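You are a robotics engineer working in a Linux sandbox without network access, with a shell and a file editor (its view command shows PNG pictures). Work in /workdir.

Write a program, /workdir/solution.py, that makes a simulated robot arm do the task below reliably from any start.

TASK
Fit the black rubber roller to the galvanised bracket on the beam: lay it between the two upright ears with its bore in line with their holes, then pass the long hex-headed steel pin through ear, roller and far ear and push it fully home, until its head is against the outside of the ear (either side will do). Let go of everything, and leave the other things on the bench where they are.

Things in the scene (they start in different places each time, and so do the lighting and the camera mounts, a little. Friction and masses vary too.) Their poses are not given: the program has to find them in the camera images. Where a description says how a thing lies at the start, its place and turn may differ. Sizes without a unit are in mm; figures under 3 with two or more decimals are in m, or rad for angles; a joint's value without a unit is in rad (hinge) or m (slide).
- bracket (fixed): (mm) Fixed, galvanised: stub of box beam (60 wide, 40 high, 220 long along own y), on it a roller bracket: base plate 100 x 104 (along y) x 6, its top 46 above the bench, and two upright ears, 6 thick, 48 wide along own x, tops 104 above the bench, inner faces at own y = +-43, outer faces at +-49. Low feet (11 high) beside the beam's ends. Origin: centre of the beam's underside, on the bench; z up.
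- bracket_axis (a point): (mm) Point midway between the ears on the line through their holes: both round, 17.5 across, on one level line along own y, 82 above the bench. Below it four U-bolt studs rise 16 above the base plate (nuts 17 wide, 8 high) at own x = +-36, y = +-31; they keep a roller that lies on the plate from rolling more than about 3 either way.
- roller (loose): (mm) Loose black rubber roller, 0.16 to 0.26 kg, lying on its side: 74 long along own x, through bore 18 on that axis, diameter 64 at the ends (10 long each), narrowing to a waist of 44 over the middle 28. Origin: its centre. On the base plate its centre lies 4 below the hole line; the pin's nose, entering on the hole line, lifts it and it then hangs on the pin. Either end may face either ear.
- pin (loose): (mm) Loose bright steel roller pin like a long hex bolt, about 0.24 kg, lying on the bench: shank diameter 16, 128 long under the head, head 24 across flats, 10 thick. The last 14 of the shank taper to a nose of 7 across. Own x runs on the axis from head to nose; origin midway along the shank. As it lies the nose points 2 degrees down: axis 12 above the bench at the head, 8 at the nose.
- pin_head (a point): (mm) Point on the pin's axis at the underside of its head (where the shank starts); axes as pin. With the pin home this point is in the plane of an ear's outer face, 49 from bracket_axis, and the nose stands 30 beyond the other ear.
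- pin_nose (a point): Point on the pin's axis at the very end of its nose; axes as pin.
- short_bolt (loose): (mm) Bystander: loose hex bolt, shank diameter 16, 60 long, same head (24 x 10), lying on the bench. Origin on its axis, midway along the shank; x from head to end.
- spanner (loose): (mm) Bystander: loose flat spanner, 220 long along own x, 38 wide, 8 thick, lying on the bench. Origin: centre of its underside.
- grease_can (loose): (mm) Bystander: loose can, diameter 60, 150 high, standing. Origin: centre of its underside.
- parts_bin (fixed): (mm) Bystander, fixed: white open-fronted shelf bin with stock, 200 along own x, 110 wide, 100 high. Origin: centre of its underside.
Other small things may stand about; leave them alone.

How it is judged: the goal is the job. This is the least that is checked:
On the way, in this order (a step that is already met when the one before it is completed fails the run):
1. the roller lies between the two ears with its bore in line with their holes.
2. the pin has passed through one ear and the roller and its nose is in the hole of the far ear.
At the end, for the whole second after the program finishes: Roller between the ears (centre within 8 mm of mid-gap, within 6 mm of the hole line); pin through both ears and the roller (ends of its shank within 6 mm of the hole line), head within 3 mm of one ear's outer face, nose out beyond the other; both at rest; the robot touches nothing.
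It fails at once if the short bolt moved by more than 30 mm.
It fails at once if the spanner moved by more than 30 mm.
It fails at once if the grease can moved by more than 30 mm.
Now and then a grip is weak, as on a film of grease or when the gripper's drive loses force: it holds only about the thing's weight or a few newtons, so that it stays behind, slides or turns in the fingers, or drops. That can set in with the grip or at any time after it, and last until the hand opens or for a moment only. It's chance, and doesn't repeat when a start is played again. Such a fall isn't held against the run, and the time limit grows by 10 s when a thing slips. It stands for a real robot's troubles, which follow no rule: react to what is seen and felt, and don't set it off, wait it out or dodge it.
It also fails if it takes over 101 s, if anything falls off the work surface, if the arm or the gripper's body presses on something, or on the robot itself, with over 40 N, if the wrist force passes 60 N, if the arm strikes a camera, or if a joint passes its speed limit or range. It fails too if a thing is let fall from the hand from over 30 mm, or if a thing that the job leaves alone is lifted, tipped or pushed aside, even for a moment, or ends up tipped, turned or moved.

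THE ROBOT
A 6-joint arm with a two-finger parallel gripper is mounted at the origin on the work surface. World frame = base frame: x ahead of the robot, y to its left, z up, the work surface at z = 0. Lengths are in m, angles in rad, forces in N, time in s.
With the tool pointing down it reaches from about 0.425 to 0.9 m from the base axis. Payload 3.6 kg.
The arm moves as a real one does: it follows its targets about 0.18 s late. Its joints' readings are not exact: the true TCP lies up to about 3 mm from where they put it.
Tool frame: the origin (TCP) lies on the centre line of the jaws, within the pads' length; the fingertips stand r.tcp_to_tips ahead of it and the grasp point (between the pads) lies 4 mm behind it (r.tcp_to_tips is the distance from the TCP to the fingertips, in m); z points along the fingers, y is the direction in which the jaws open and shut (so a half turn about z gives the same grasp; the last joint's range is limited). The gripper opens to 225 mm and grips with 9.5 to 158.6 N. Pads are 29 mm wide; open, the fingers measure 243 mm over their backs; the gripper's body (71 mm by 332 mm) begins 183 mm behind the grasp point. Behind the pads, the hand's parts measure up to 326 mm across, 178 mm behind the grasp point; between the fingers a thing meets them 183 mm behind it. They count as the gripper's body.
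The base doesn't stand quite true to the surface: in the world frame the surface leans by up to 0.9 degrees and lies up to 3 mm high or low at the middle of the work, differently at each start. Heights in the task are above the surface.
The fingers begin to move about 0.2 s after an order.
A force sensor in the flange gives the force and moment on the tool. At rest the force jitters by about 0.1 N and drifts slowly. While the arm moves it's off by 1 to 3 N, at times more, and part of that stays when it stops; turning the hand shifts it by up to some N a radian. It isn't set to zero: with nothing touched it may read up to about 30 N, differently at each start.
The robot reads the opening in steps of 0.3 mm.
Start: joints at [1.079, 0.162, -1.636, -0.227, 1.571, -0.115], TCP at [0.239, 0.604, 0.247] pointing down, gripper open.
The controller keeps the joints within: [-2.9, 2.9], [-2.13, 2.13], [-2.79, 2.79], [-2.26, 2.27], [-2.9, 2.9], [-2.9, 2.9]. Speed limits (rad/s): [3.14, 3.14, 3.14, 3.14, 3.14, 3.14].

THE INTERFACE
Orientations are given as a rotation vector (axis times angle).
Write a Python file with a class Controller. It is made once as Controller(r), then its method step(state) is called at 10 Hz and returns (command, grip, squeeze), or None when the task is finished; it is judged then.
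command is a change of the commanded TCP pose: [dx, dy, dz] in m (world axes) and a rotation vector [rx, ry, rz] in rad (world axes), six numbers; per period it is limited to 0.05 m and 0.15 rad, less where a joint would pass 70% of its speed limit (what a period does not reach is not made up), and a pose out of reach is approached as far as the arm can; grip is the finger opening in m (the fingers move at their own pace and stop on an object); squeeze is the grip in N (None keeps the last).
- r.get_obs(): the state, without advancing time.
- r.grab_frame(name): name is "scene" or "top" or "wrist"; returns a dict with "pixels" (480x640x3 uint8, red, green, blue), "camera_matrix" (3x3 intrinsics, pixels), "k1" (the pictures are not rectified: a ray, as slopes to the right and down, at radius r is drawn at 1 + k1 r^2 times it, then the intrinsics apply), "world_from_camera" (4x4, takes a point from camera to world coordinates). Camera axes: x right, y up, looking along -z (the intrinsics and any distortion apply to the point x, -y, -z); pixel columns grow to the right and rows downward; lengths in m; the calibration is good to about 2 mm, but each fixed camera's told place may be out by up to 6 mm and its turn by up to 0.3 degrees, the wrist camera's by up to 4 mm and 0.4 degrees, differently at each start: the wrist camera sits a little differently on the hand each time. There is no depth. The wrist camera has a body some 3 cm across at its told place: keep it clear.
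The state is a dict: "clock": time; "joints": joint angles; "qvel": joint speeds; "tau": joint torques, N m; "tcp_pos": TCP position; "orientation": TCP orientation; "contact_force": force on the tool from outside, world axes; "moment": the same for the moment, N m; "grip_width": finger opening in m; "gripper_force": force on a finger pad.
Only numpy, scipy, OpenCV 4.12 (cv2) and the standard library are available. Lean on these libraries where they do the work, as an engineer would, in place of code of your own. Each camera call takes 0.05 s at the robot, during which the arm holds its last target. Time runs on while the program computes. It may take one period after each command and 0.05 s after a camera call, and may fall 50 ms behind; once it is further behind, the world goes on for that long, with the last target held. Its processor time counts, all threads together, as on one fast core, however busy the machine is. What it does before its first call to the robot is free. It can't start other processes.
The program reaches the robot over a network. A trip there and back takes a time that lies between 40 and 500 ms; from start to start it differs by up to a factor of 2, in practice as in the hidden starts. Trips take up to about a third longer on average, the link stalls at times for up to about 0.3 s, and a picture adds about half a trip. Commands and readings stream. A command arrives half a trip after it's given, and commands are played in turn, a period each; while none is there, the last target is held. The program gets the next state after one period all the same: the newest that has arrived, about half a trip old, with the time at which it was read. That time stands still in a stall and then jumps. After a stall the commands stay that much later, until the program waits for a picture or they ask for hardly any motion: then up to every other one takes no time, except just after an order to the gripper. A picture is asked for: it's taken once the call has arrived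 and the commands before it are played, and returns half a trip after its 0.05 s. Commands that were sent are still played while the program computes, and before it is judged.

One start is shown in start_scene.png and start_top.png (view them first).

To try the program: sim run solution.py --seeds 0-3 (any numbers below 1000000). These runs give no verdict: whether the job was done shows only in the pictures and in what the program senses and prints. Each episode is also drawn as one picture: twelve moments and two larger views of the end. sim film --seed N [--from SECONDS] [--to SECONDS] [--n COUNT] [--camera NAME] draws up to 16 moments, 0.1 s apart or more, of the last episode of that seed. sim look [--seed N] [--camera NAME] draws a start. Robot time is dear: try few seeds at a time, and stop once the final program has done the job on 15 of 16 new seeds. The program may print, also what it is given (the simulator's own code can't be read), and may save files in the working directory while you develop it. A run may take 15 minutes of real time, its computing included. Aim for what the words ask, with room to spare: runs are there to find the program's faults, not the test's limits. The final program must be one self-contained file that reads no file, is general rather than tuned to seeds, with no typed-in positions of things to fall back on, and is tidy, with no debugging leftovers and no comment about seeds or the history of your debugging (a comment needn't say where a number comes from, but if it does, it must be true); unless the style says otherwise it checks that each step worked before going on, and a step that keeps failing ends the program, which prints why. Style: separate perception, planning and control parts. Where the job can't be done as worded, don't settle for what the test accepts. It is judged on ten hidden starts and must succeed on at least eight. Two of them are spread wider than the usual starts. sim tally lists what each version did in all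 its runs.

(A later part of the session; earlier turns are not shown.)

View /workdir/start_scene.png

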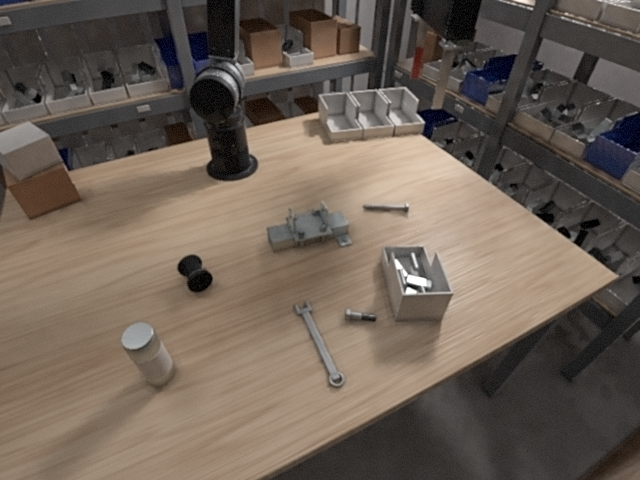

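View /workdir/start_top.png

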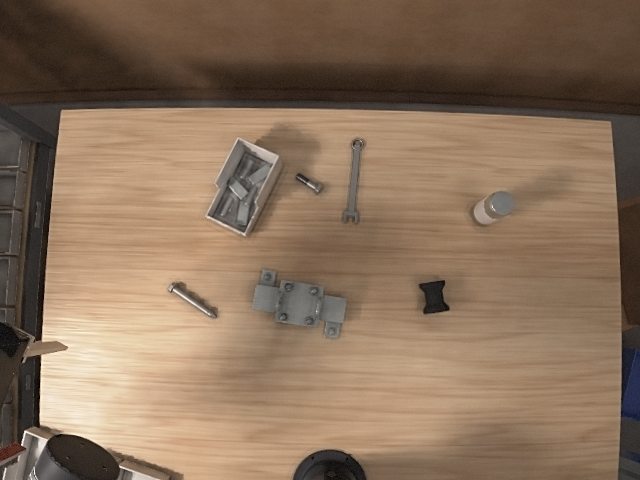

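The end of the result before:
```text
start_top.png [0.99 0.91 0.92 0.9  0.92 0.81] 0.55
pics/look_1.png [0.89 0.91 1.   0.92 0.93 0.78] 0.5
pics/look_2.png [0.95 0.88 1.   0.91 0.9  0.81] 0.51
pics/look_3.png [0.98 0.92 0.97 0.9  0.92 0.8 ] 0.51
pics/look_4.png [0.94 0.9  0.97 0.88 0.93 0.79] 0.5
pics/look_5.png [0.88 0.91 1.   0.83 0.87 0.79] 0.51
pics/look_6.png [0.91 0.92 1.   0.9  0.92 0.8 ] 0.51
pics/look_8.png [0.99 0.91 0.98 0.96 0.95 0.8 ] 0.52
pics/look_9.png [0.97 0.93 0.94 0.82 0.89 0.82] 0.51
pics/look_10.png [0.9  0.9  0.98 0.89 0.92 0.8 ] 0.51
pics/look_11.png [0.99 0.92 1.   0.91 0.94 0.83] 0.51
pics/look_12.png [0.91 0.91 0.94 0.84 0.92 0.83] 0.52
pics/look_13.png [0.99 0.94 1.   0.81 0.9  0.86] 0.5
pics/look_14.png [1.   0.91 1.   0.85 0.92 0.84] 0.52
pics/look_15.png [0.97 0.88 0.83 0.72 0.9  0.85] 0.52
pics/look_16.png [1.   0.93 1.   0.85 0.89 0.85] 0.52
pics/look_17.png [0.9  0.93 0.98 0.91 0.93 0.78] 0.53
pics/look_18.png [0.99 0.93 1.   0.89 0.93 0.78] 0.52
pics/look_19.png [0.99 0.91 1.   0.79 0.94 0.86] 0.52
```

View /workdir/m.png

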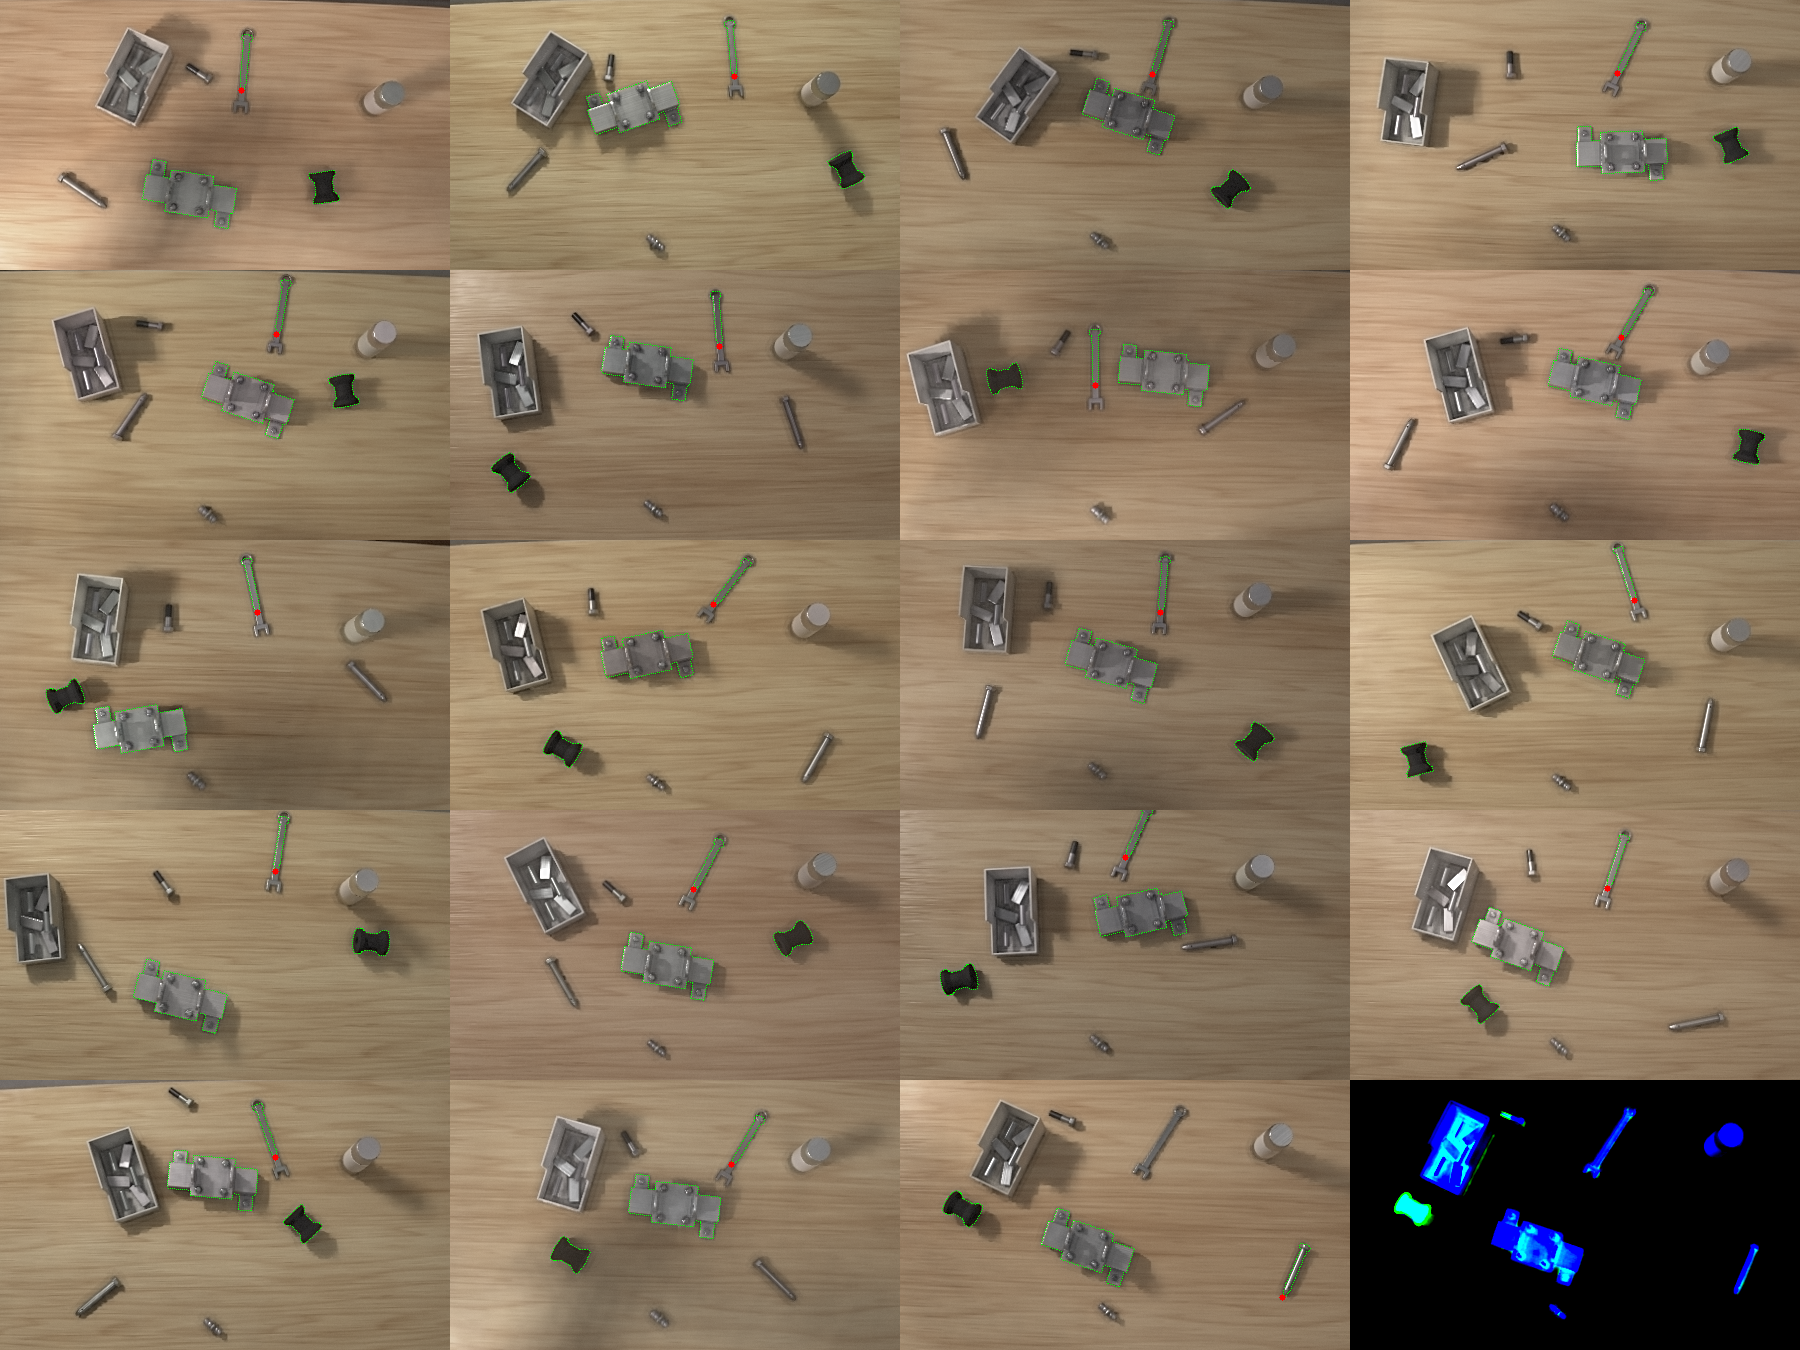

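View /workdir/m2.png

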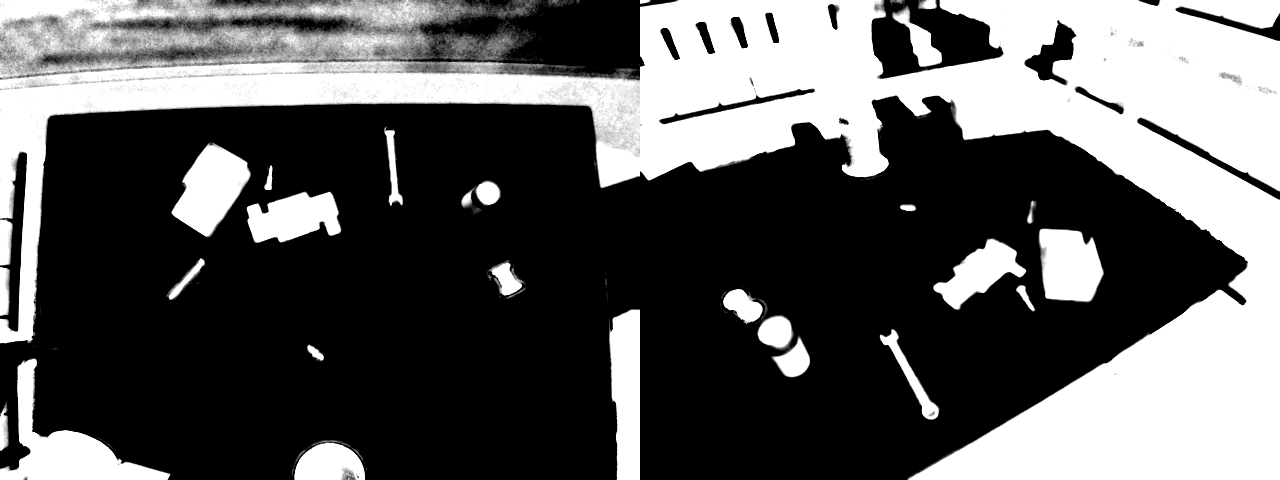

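```bash
cd /workdir; python3 - <<'E'
s=open('src/a_head.py').read()
s=s.replace('''frustum(50, 8, 64, 3.5, 16)]
''','''frustum(50, 8, 64, 3.5, 16)]
SPANNER = [box((-110, 110), (-8, 8), (0, 8)), box((-110, -82), (-16, 16), (0, 8)),
           box((82, 110), (-16, 16), (0, 8))]
''')
open('src/a_head.py','w').write(s)
s=open('src/b_perc.py').read()
s=s.replace('''
CELL = 4''','''SPANNER_PART = Part("spanner", SPANNER, np.eye(4), 8 * MM, 36, grey_map, bench_contrast)

CELL = 4''')
s=s.replace("fit.support > 0.5 and fit.support + match > best_rank","fit.support > 0.4 and fit.support + 2 * match > best_rank").replace("fit, fit.support + match","fit, fit.support + 2 * match")
open('src/b_perc.py','w').write(s)
E
sed -i 's/(BRACKET_PART,ROLLER_PART,PIN_PART)/(BRACKET_PART,ROLLER_PART,SPANNER_PART,PIN_PART)/' t3.py; cat >> t3.py <<'E'
W={t:(f,o) for t,c,f,o in L if c=='wrist'}; ims=[]
for t,part in(('pin',PIN_PART),('b4',PIN_PART),('roller',ROLLER_PART)):
    f,o=W[t]; H=pose(o['tcp_pos'],o['orientation']); v=View(f); v.hide(hand_model(o['grip_width']),H)
    r=search(part,v,(.49,.35) if part is PIN_PART else (.47,-.44),.1); print(show(r.pose),r); ims.append(draw(v,part.model,r.pose,4,contrast=part.contrast))
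tile(ims,2,'m2.png')
E
python3 t3.py
```

View /workdir/m.png

View /workdir/m2.png

```text
start_top.png [0.99 0.91 0.92 0.9  0.73 0.73 0.86 0.73] 0.75
pics/look_1.png [0.89 0.91 1.   0.92 0.79 0.66 0.86 0.75] 0.77
pics/look_2.png [0.95 0.88 1.   0.91 0.71 0.69 0.89 0.72] 0.76
pics/look_3.png [0.98 0.92 0.97 0.9  0.79 0.72 0.83 0.65] 0.77
pics/look_4.png [0.94 0.9  0.97 0.88 0.71 0.65 0.86 0.74] 0.76
pics/look_5.png [0.88 0.91 1.   0.83 0.77 0.72 0.86 0.71] 0.78
pics/look_6.png [0.91 0.92 1.   0.9  0.79 0.81 0.47 0.85] 0.76
pics/look_8.png [0.99 0.91 0.98 0.96 0.75 0.69 0.92 0.76] 0.77
pics/look_9.png [0.97 0.93 0.94 0.82 0.82 0.86 0.83 0.77] 0.76
pics/look_10.png [0.9  0.9  0.98 0.89 0.75 0.71 0.89 0.78] 0.73
pics/look_11.png [0.99 0.92 1.   0.91 0.73 0.75 0.81 0.78] 0.74
pics/look_12.png [0.91 0.91 0.94 0.84 0.81 0.72 0.88 0.78] 0.73
pics/look_13.png [0.99 0.94 1.   0.81 0.74 0.74 0.88 0.75] 0.75
pics/look_14.png [1.   0.91 1.   0.85 0.74 0.76 0.89 0.71] 0.76
pics/look_15.png [0.97 0.88 0.83 0.72 0.77 0.81 0.95 0.77] 0.76
pics/look_16.png [1.   0.93 1.   0.85 0.76 0.78 0.92 0.75] 0.78
pics/look_17.png [0.9  0.93 0.98 0.91 0.78 0.66 0.83 0.77] 0.77
pics/look_18.png [0.99 0.93 1.   0.89 0.79 0.72 0.66 0.63] 0.79
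pics/look_19.png [0.99 0.91 1.   0.79 0.75 0.81 0.94 0.86] 0.75
[497.33 345.89   9.17  -0.12   1.9  -43.75] Fit(pose=array([[ 0.722 ,  0.6914,  0.0254,  0.4973],
       [-0.6911,  0.7224, -0.0213,  0.3459],
       [-0.0331, -0.0022,  0.9995,  0.0092],
       [ 0.    ,  0.    ,  0.    ,  1.    ]]), support=np.float64(0.6374269005847953), visible=np.float64(0.8382352941176471))
[493.54 345.2    8.24  -0.08   1.9  -42.46] Fit(pose=array([[ 0.7374,  0.675 ,  0.0254,  0.4935],
       [-0.6747,  0.7378, -0.0213,  0.3452],
       [-0.0331, -0.0014,  0.9995,  0.0082],
       [ 0.    ,  0.    ,  0.    ,  1.    ]]), support=np.float64(0.6637168141592921), visible=np.float64(0.7687074829931972))
[ 474.84 -452.55   24.82    0.      0.     27.3 ] Fit(pose=array([[ 0.8886, -0.4587,  0.    ,  0.4748],
       [ 0.4587,  0.8886,  0.    , -0.4525],
       [ 0.    ,  0.    ,  1.    ,  0.0248],
       [ 0.    ,  0.    ,  0.    ,  1.    ]]), support=np.float64(0.9432989690721649), visible=np.float64(1.0))
```

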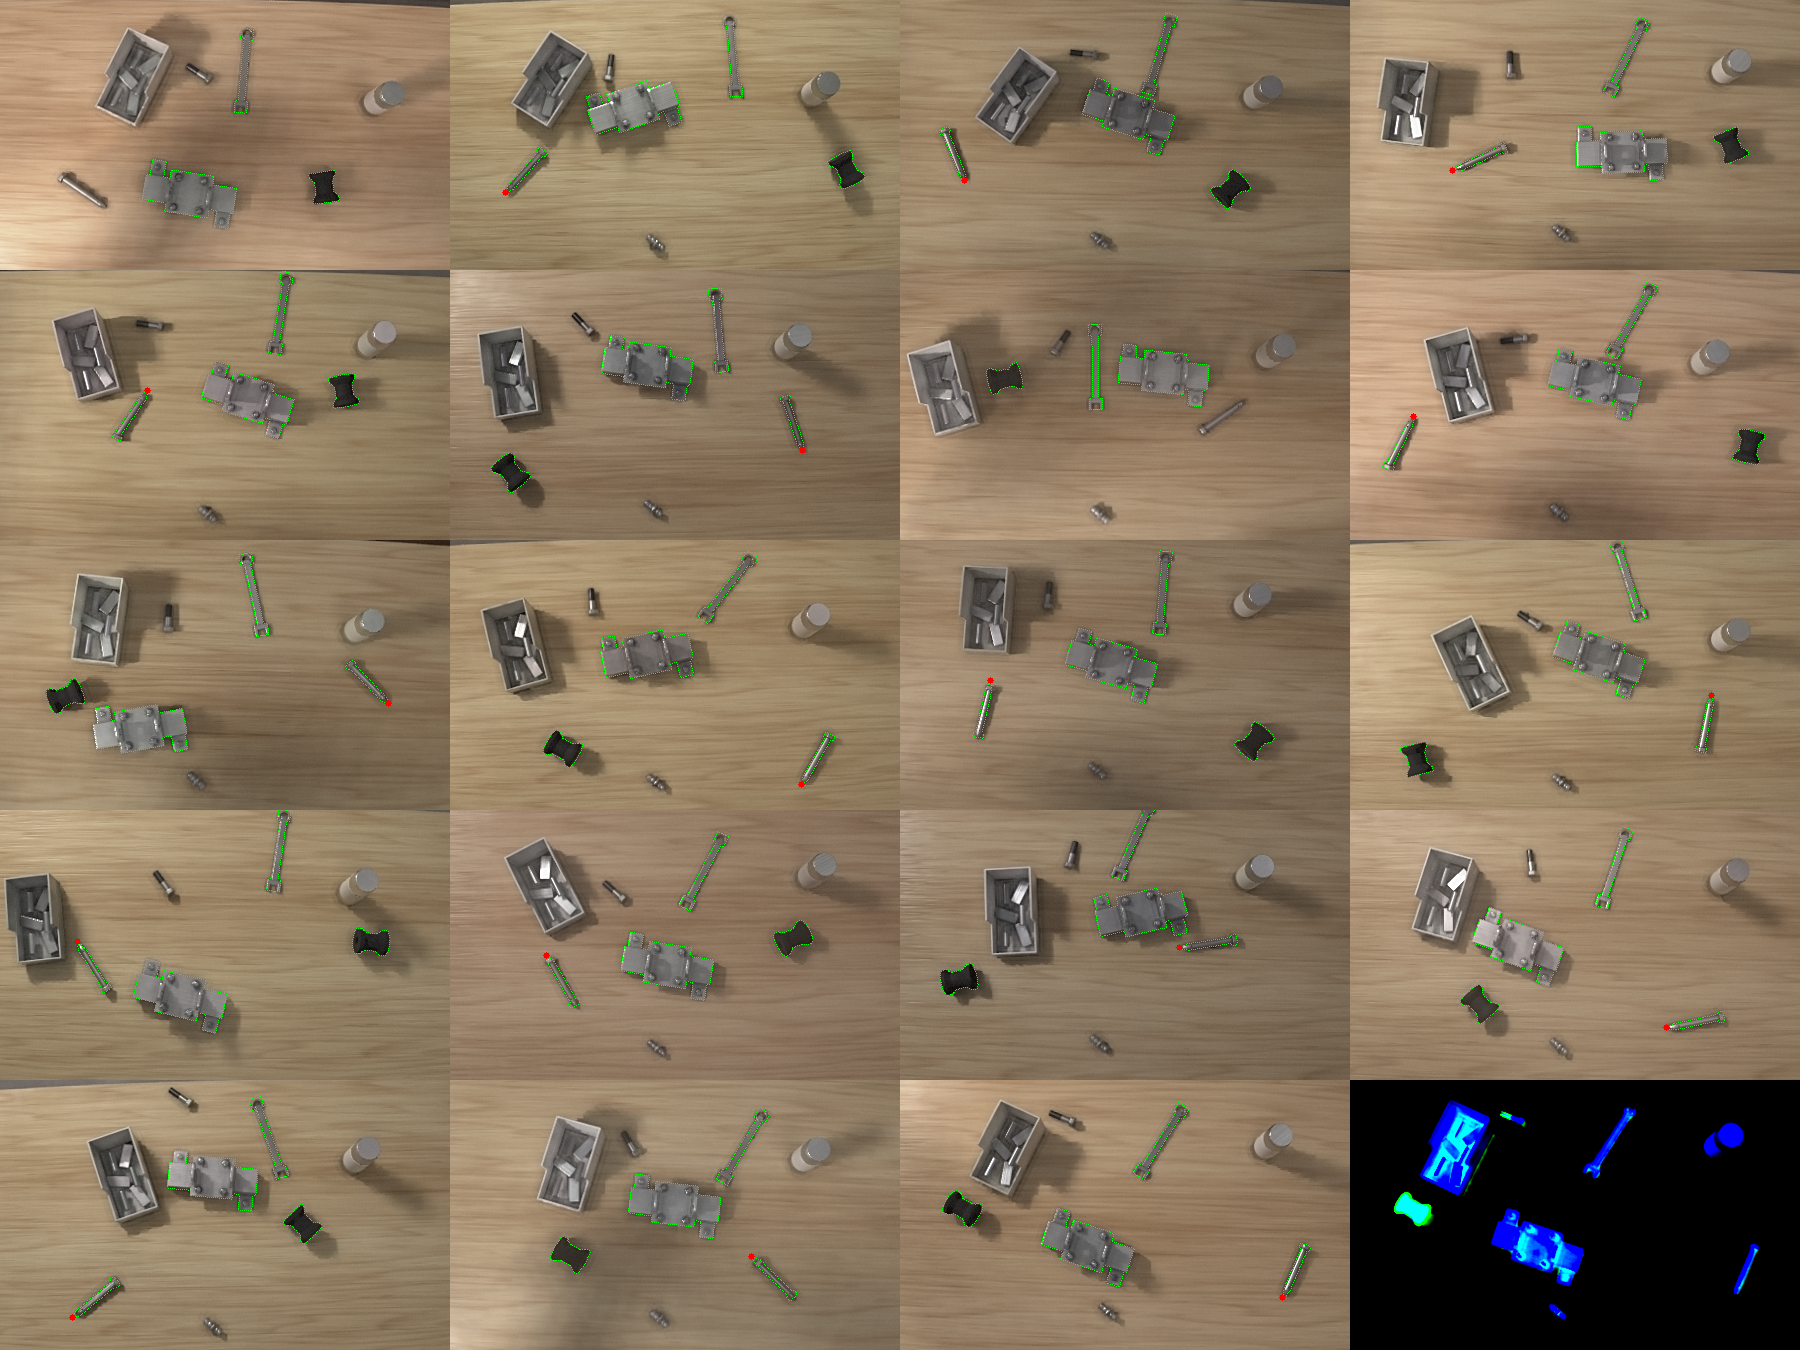

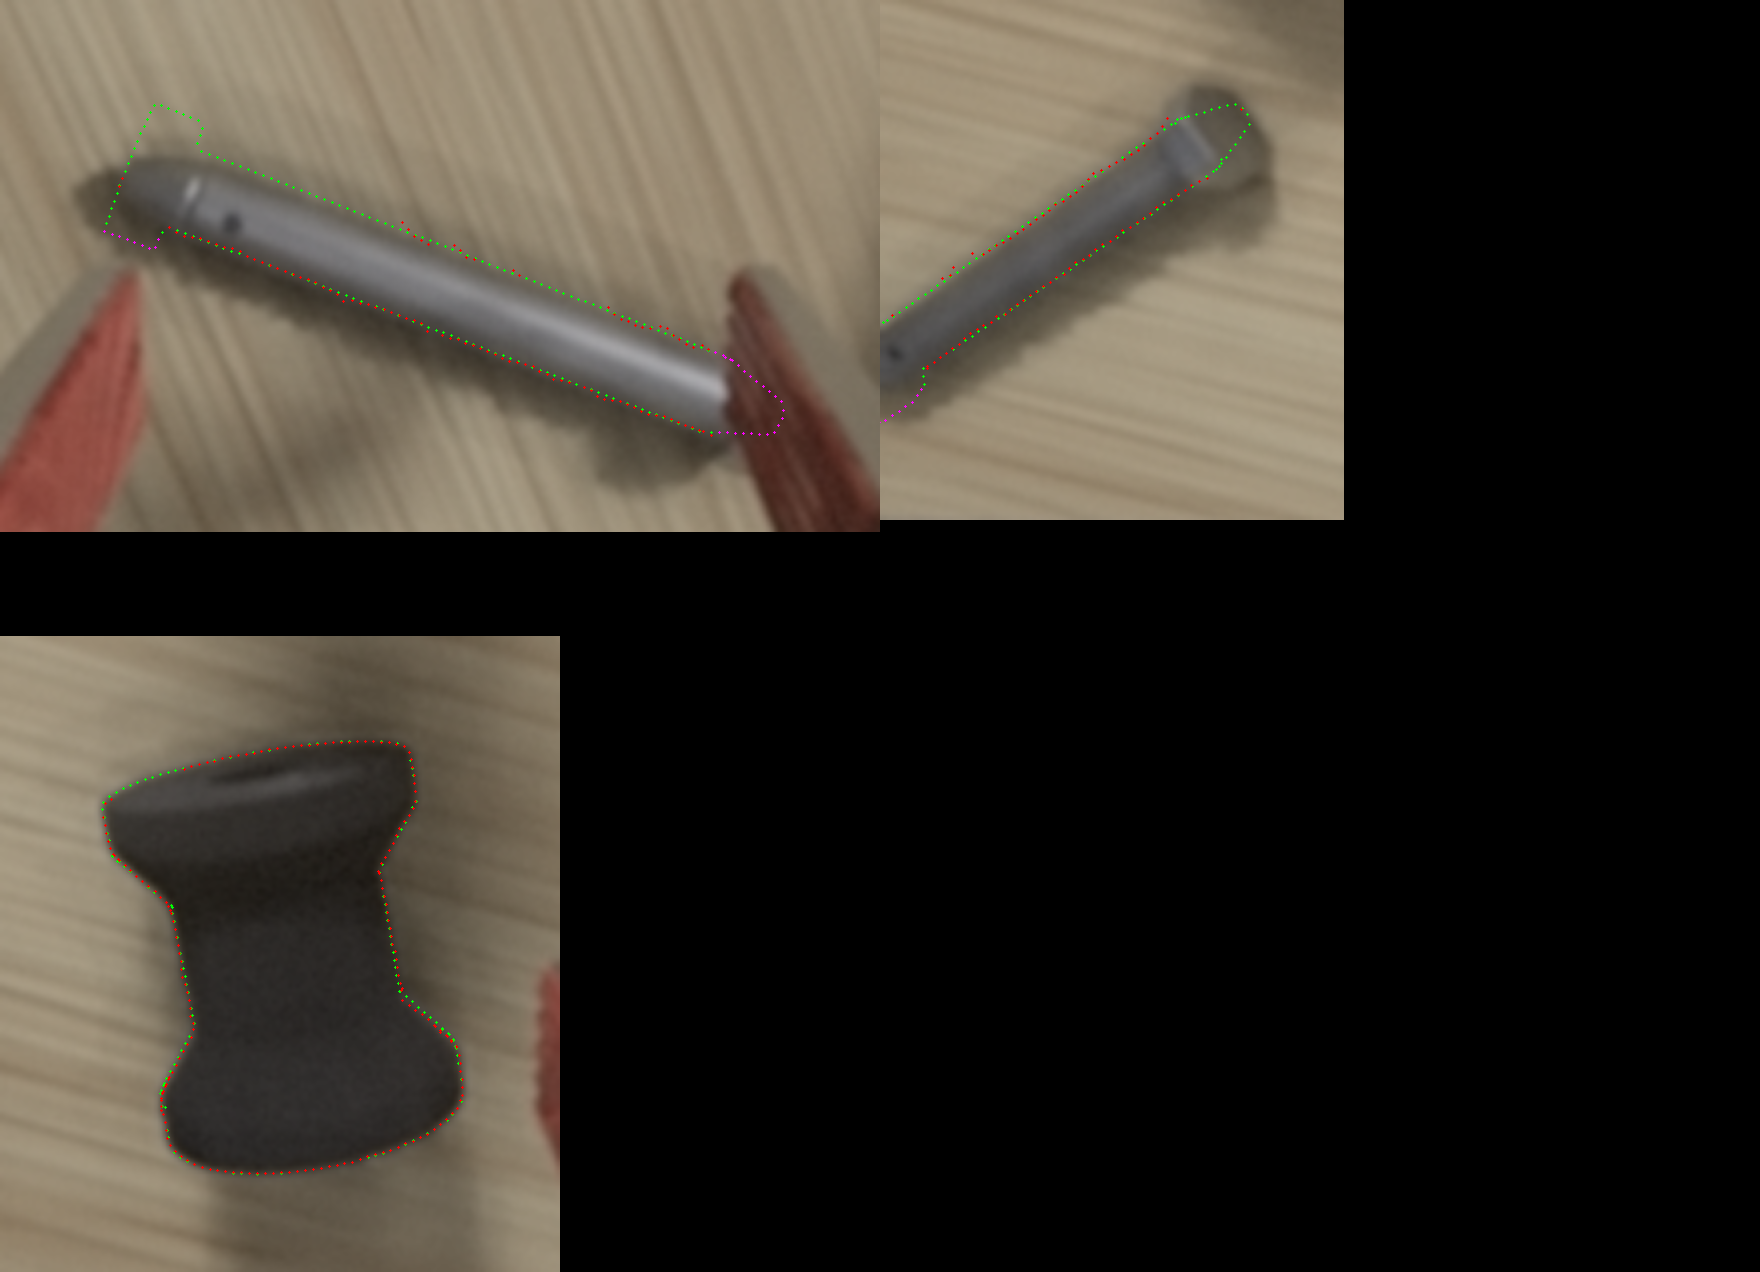

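```bash
cd /workdir; python3 - <<'E'
s=open('src/b_perc.py').read()
s=s.replace('''    score = scores.max(0) * (np.hypot(x - centre[0], y - centre[1]) < radius) * (np.hypot(x, y) > 0.3)
''','''    on_bench = cv2.blur(view.sample(wood_map(view), uv), (45, 45)) > 0.3
    score = scores.max(0) * on_bench * (np.hypot(x - centre[0], y - centre[1]) < radius) * (np.hypot(x, y) > 0.3)
''')
s=s.replace('''def black_map''','''def wood_map(view):
    """For each pixel, 1 where it has the colour of the bench in fair light."""
    return ((view.rgb[..., 0] - view.rgb[..., 2] > 25) & (view.rgb[..., 1] > 80)).astype(np.float32)


def black_map''')
s=s.replace("np.dstack([x, y, np.full_like(x, part.outline_height)])","np.dstack([x, y, np.full_like(x, part.outline_height)])")
s+='''def wrist_mount_error(shots):
    """How the wrist camera sits off its told place, from where it sees the pads.

    shots: (frame, hand pose, opening) for pictures taken at rest with nothing in the hand.
    """
    errors = []
    for frame, hand, opening in shots:
        view = View(frame)
        fit = fit_outline(pad_model(opening), hand, [view], [3 * MM] * 3 + [0.003] * 3,
                          (12, 6, 3, 2, 2), pad_contrast)
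        if fit.support > 0.5:
            errors.append(view.camera_from_world @ hand @ inverse(fit.pose) @ view.world_from_camera)
    if not errors:
        return np.eye(4)
    return pose(np.mean([e[:3, 3] for e in errors], 0), np.mean([rotvec_of(e) for e in errors], 0))


'''
open('src/b_perc.py','w').write(s)
E
cat > src/c_plan.py <<'E'
# ======================================================================================
# Planning
# ======================================================================================

SHOULDER_OFFSET = 0.075  # sideways offset of the wrist from the plane of the first joint
WRIST_RANGE = 2.8  # the part of the last joint's range that plans use
CARRY_HEIGHT = 0.175  # of the TCP: the fingertips and the pin clear the tallest bystander


def first_joint(position):
    return np.arctan2(position[1], position[0]) - np.arcsin(SHOULDER_OFFSET / np.hypot(*position[:2]))


def wrist_angle(hand):
    """The last joint's angle for a hand that points down."""
    return wrap(first_joint(hand[:3, 3]) - heading_of(hand))


def hand_down(position, heading):
    return pose(position, (0, 0, heading)) @ turn(x=np.pi)


def at_height(hand, z):
    return moved(hand, (0, 0, z - hand[2, 3]))


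def least_twisted(hand):
    """Of the two hand poses that give the same grasp, the one nearer the middle of the wrist's range."""
    return min((hand, hand @ turn(z=np.pi)), key=lambda h: abs(wrist_angle(h)))


def ease(duration):
    """Shares of a path covered after each period, starting and ending at rest."""
    steps = max(2, int(np.ceil(duration / PERIOD)))
    t = np.arange(1, steps + 1) / steps
    return t * t * (3 - 2 * t)


def straight_path(start, goal, speed):
    offset = goal[:3, 3] - start[:3, 3]
    spin = rotvec_of(inverse(start) @ goal)
    distance = np.linalg.norm(offset)
    duration = max(1.5 * distance / speed, np.sqrt(6 * distance / ACCELERATION), 1.5 * np.linalg.norm(spin) / SPIN)
    return [moved(start @ pose(rotvec=t * spin), t * offset) for t in ease(duration)]


def swing_path(start, goal):
    """A path round the base that keeps within reach and turns the wrist the way its range allows."""
    def polar(hand):
        p = hand[:3, 3]
        lean = rotvec_of(inverse(hand_down(p, heading_of(hand))) @ hand)
        return np.r_[np.hypot(p[0], p[1]), np.arctan2(p[1], p[0]), p[2], first_joint(p) - wrist_angle(hand), lean]

    a, b = polar(start), polar(goal)
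    d = b - a
    distance = np.linalg.norm([d[0], d[1] * max(a[0], b[0]), d[2]])
    twist = max(abs(d[3]), 0.7 * abs(d[3] - d[1]))
    duration = max(1.5 * distance / SPEED, np.sqrt(6 * distance / ACCELERATION), 1.5 * twist / SPIN)
    return [hand_down((r * np.cos(azimuth), r * np.sin(azimuth), z), heading) @ pose(rotvec=lean)
            for r, azimuth, z, heading, *lean in (a + t * d for t in ease(duration))]


E
sed -i 's/^SHOULDER_OFFSET/PERIOD = 0.1\nSPEED = 0.45\nACCELERATION = 1.5\nSPIN = 1.35\nSHOULDER_OFFSET/' src/c_plan.py
cat > src/d_arm.py <<'E'
# ======================================================================================
# Control: the arm
# ======================================================================================

class StepFailed(Exception):
    """A step did not have the effect it should; the message says what was seen or felt."""


class Arm:
    """Motions as generators: each sets the target for the coming period, then yields."""

    def __init__(self, robot):
        self.robot = robot
        self.state = robot.get_obs()
        self.target = self.sent = self.measured
        self.opening = self.state["grip_width"]
        self.squeeze = 40.0
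        self.held_width = None
        self.forces = [self.state["contact_force"]]

    @property
    def measured(self):
        return pose(self.state["tcp_pos"], self.state["orientation"])

    @property
    def clock(self):
        return self.state["clock"]

    def update(self, state):
        self.state = state
        self.forces = self.forces[-2:] + [state["contact_force"]]

    def command(self):
        change = np.r_[self.target[:3, 3] - self.sent[:3, 3], rotvec_of(self.target @ inverse(self.sent))]
        self.sent = self.target
        return change, self.opening, self.squeeze

    def tick(self):
        yield
        if self.held_width is not None and self.state["grip_width"] < self.held_width - 3 * MM:
            self.held_width = None
            raise StepFailed("the part fell from the fingers")

    def follow(self, path):
        for self.target in path:
            yield from self.tick()

    def move(self, goal, speed=0.3):
        yield from self.follow(straight_path(self.target, goal, speed))

    def swing(self, goal):
        yield from self.follow(swing_path(self.target, goal))

    def settle(self):
        """Wait until the arm has played its commands and stands still."""
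        start = self.clock
        while self.clock < start + 2.0:
            before, read_at = self.state["tcp_pos"], self.clock
            yield from self.tick()
            arrived = np.linalg.norm(self.state["tcp_pos"] - self.target[:3, 3]) < 2.5 * MM
            still = np.linalg.norm(self.state["tcp_pos"] - before) < 0.25 * MM and self.clock > read_at + 0.05
            if still and self.clock > start + (0.35 if arrived else 1.0):
                return

    def photograph(self, camera="wrist"):
        """A picture from rest. Later motions count from where the arm then really is."""
        yield from self.settle()
        frame = self.robot.grab_frame(camera)
        self.update(self.robot.get_obs())
        self.target = self.sent = self.measured
        return frame

    def open(self, opening):
        """Move the fingers to an opening and wait for them; returns the opening they reached."""
        self.held_width = None
        self.opening = opening
        start = changed = self.clock
        while abs(self.state["grip_width"] - opening) > 1.0 * MM and self.clock < max(start + 1.2, changed + 0.4):
            before = self.state["grip_width"]
            yield from self.tick()
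            if abs(self.state["grip_width"] - before) > 0.5 * MM:
                changed = self.clock
        return self.state["grip_width"]

    def grip(self, width, squeeze):
        """Close on a part of a known width."""
        self.opening, self.squeeze = 0.0, squeeze
        start = self.clock
        while self.clock < start + 2.0:
            before, read_at = self.state["grip_width"], self.clock
            yield from self.tick()
            stopped = self.clock > read_at + 0.05 and abs(self.state["grip_width"] - before) < 0.5 * MM
            if stopped and (self.state["gripper_force"] > 0.6 * squeeze or self.clock > start + 1.2):
                break
        if abs(self.state["grip_width"] - width) > 2.5 * MM:
            raise StepFailed(f"the fingers closed to {self.state['grip_width'] / MM:.1f} mm, not {width / MM:.0f}")
        self.held_width = self.state["grip_width"]

    def feel(self, direction, distance, speed, lead, threshold):
        """Advance from rest until something resists: the hand's pose there, or None if nothing did.

        The target never runs more than lead ahead of the newest reading, which bounds the force
        however late the readings are.
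        """
        zero = np.mean(self.forces, 0)
        start, start_read = self.target, self.state["tcp_pos"]
        advance, deadline = 0.0, self.clock + 3.0 + 3 * distance / speed
        while self.clock < deadline:
            progress = (self.state["tcp_pos"] - start_read) @ direction
            if (zero - self.state["contact_force"]) @ direction > threshold:
                self.target = moved(start, progress * direction)
                yield from self.settle()
                return self.measured
            if progress > distance - 0.4 * MM:
                break
            advance = max(advance, min(advance + speed * PERIOD, progress + lead, distance))
            self.target = moved(start, advance * direction)
            yield from self.tick()
        return None


E
cat > src/probe3.py <<'E'
import pickle,os
np.set_printoptions(precision=4,suppress=True,linewidth=200)
class Controller:
    def __init__(s,r):
        s.arm=Arm(r); s.r=r; s.log=[]; s.gen=s.run()
    def step(s,st):
        s.arm.update(st)
        try: next(s.gen)
        except StopIteration:
            pickle.dump(s.log,open('data/p3_%d.pkl'%len(os.listdir('data')),'wb')); return None
        return s.arm.command()
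    def snap(s,tag):
        f=yield from s.arm.photograph(); s.log.append((tag,f,s.arm.measured,s.arm.state['grip_width'])); return s.log[-1][1:]
    def run(s):
        a=s.arm
        top=s.r.grab_frame('top'); s.log.append(('top',top,None,None)); s.log.append(('scene',s.r.grab_frame('scene'),None,None))
        shot=(s.r.grab_frame('wrist'),a.measured,a.state['grip_width']); s.log.append(('open',)+shot)
        v=View(top); P={}
        for part in (BRACKET_PART,ROLLER_PART,SPANNER_PART,PIN_PART):
            P[part.name]=search(part,v).pose; v.hide(part.model,P[part.name])
        B=P['bracket']; a.opening=0.06
        H=least_twisted(hand_down(B[:3,3]+[0,0,.175],heading_of(B)+np.pi/2))
        yield from a.swing(H@shift(x=-.04)); yield from a.move(at_height(a.target,.13))
        f,h,w=yield from s.snap('bracket')
        E=wrist_mount_error([shot]); v=View(f,E); v.hide(hand_model(w),h)
        B=fit_outline(BRACKET,B,[v],[.01,.01,.005,.008,.008,.1],(16,8,3,2,2)).pose
        yield from a.move(hand_down(B[:3,3]+[0,0,.125],heading_of(H))); yield from a.move(at_height(a.target,B[2,3]+.046+.008+.007)); yield from s.snap('low')
        c=yield from a.feel(-UP,.014,.003,.0012,3)
        print('bracket',B[:3,3]*1e3,'touch',c[2,3]*1e3-54,a.clock); s.log.append(('touch_b',c,None,None))
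        yield from a.move(at_height(a.target,.175))
        p=P['pin']; yield from a.swing(least_twisted(hand_down(np.r_[p[:2,3],.175],heading_of(p))))
        f,h,w=yield from s.snap('pin_hi'); v=View(f,E); v.hide(hand_model(w),h)
        yield from a.move(at_height(a.target@shift(x=-.03),.125)); f,h,w=yield from s.snap('pin_mid');  v=View(f,E); v.hide(hand_model(w),h)
        p=refine(PIN_PART,p,[v],0,(16,8,3,2)).pose; a.opening=.04
        H=least_twisted(hand_down(np.r_[p[:2,3],.125],heading_of(p)))@shift(x=-.04)
        yield from a.move(H); yield from a.move(at_height(H,.045)); yield from s.snap('pin_lo')
        zp=B[2,3]-(B[:2,2]@(H[:2,3]-B[:2,3])); yield from a.move(at_height(H,.02)); yield from a.settle()
        c=yield from a.feel(-UP,.025,.004,.0013,3); print('pred',zp*1e3,'touch',c[2,3]*1e3-8,a.clock); s.log.append(('touch_p',c,None,None))
E
cat src/a_head.py src/b_perc.py src/c_plan.py src/d_arm.py src/probe3.py > probe3.py; python3 t3.py | head -20; sim run probe3.py --seeds 3-8
```

```text
start_top.png [0.99 0.91 0.92 0.9  0.73 0.73 0.86 0.73] 0.69
pics/look_1.png [0.89 0.91 1.   0.92 0.79 0.66 0.86 0.75] 0.69
pics/look_2.png [0.95 0.88 1.   0.91 0.71 0.69 0.89 0.72] 0.68
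pics/look_3.png [0.98 0.92 0.97 0.9  0.79 0.72 0.83 0.65] 0.68
pics/look_4.png [0.94 0.9  0.97 0.88 0.71 0.65 0.86 0.74] 0.66
pics/look_5.png [0.88 0.91 1.   0.83 0.77 0.72 0.86 0.71] 0.68
pics/look_6.png [0.91 0.92 1.   0.9  0.79 0.81 0.47 0.85] 0.67
pics/look_8.png [0.99 0.91 0.98 0.96 0.75 0.69 0.92 0.76] 0.66
pics/look_9.png [0.97 0.93 0.94 0.82 0.82 0.86 0.83 0.77] 0.64
pics/look_10.png [0.9  0.9  0.98 0.89 0.75 0.71 0.89 0.78] 0.66
pics/look_11.png [0.99 0.92 1.   0.91 0.73 0.75 0.81 0.78] 0.67
pics/look_12.png [0.91 0.91 0.94 0.84 0.81 0.72 0.88 0.78] 0.67
pics/look_13.png [0.99 0.94 1.   0.81 0.74 0.74 0.88 0.75] 0.65
pics/look_14.png [1.   0.91 1.   0.85 0.74 0.76 0.89 0.71] 0.67
pics/look_15.png [0.97 0.88 0.83 0.72 0.77 0.81 0.95 0.77] 0.67
pics/look_16.png [1.   0.93 1.   0.85 0.76 0.78 0.92 0.75] 0.68
pics/look_17.png [0.9  0.93 0.98 0.91 0.78 0.66 0.83 0.77] 0.68
pics/look_18.png [0.99 0.93 1.   0.89 0.79 0.72 0.66 0.63] 0.68
pics/look_19.png [0.99 0.91 1.   0.79 0.75 0.81 0.94 0.86] 0.66
[497.33 345.89   9.17  -0.12   1.9  -43.75] Fit(pose=array([[ 0.722 ,  0.6914,  0.0254,  0.4973],
seed 3: ran (23.76 s, 0.74 s of it while the program computed)
  peaks (forces smoothed over 0.04 s; joint_speed as a share of its limit): {'wrist_N': 43.54, 'joint_speed': 0.25}
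  printed:
    bracket [ 511.6871 -116.5126   -9.4557] touch -5.12236974721246 9.575
    pred -6.959802708924321 touch -4.135656282422706 22.325
seed 4: ran (24.12 s, 0.76 s of it while the program computed)
  peaks (forces smoothed over 0.04 s; joint_speed as a share of its limit): {'wrist_N': 47.59, 'joint_speed': 0.53}
  printed:
    bracket [596.7228 -67.459   -2.1079] touch 1.2059824108873087 10.325
    pred -4.747400023379337 touch 1.0192955340638665 22.6583
seed 5: ran (24.04 s, 0.76 s of it while the program computed)
  peaks (forces smoothed over 0.04 s; joint_speed as a share of its limit): {'wrist_N': 37.44, 'joint_speed': 0.25}
  printed:
    bracket [660.2854  38.4339  -4.83  ] touch -2.733339273101336 9.6417
    pred -6.1576051813606085 touch -7.156382738485452 22.6333
seed 6: ran (24.2 s, 0.8 s of it while the program computed)
  peaks (forces smoothed over 0.04 s; joint_speed as a share of its limit): {'wrist_N': 35.0, 'joint_speed': 0.49}
  printed:
    bracket [ 657.6711 -125.2584   -2.2685] touch -0.8238653377561036 10.4833
    pred -0.6537482172129525 touch 0.18265574112993654 22.6833
seed 7: ran (21.97 s, 0.75 s of it while the program computed)
  peaks (forces smoothed over 0.04 s; joint_speed as a share of its limit): {'wrist_N': 33.26, 'joint_speed': 0.25}
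  printed:
    bracket [629.5953 -51.0227  -3.5931] touch -1.1012317159853495 10.1167
    pred 0.9164491158626746 touch 3.783451595528488 20.55
seed 8: ran (23.28 s, 0.78 s of it while the program computed)
  peaks (forces smoothed over 0.04 s; joint_speed as a share of its limit): {'wrist_N': 39.03, 'joint_speed': 0.33}
  printed:
    bracket [433.84   166.4209  -2.8615] touch -1.144565171802384 9.2667
    pred 1.8905289969005377 touch -1.6187747170528182 21.8667
seed 3 drawn, picture: /workdir/pics/film_8_3.png
seed 4 drawn, picture: /workdir/pics/film_8_4.png
seed 5 drawn, picture: /workdir/pics/film_8_5.png
seed 6 drawn, picture: /workdir/pics/film_8_6.png
seed 7 drawn, picture: /workdir/pics/film_8_7.png
seed 8 drawn, picture: /workdir/pics/film_8_8.png
6 run
```

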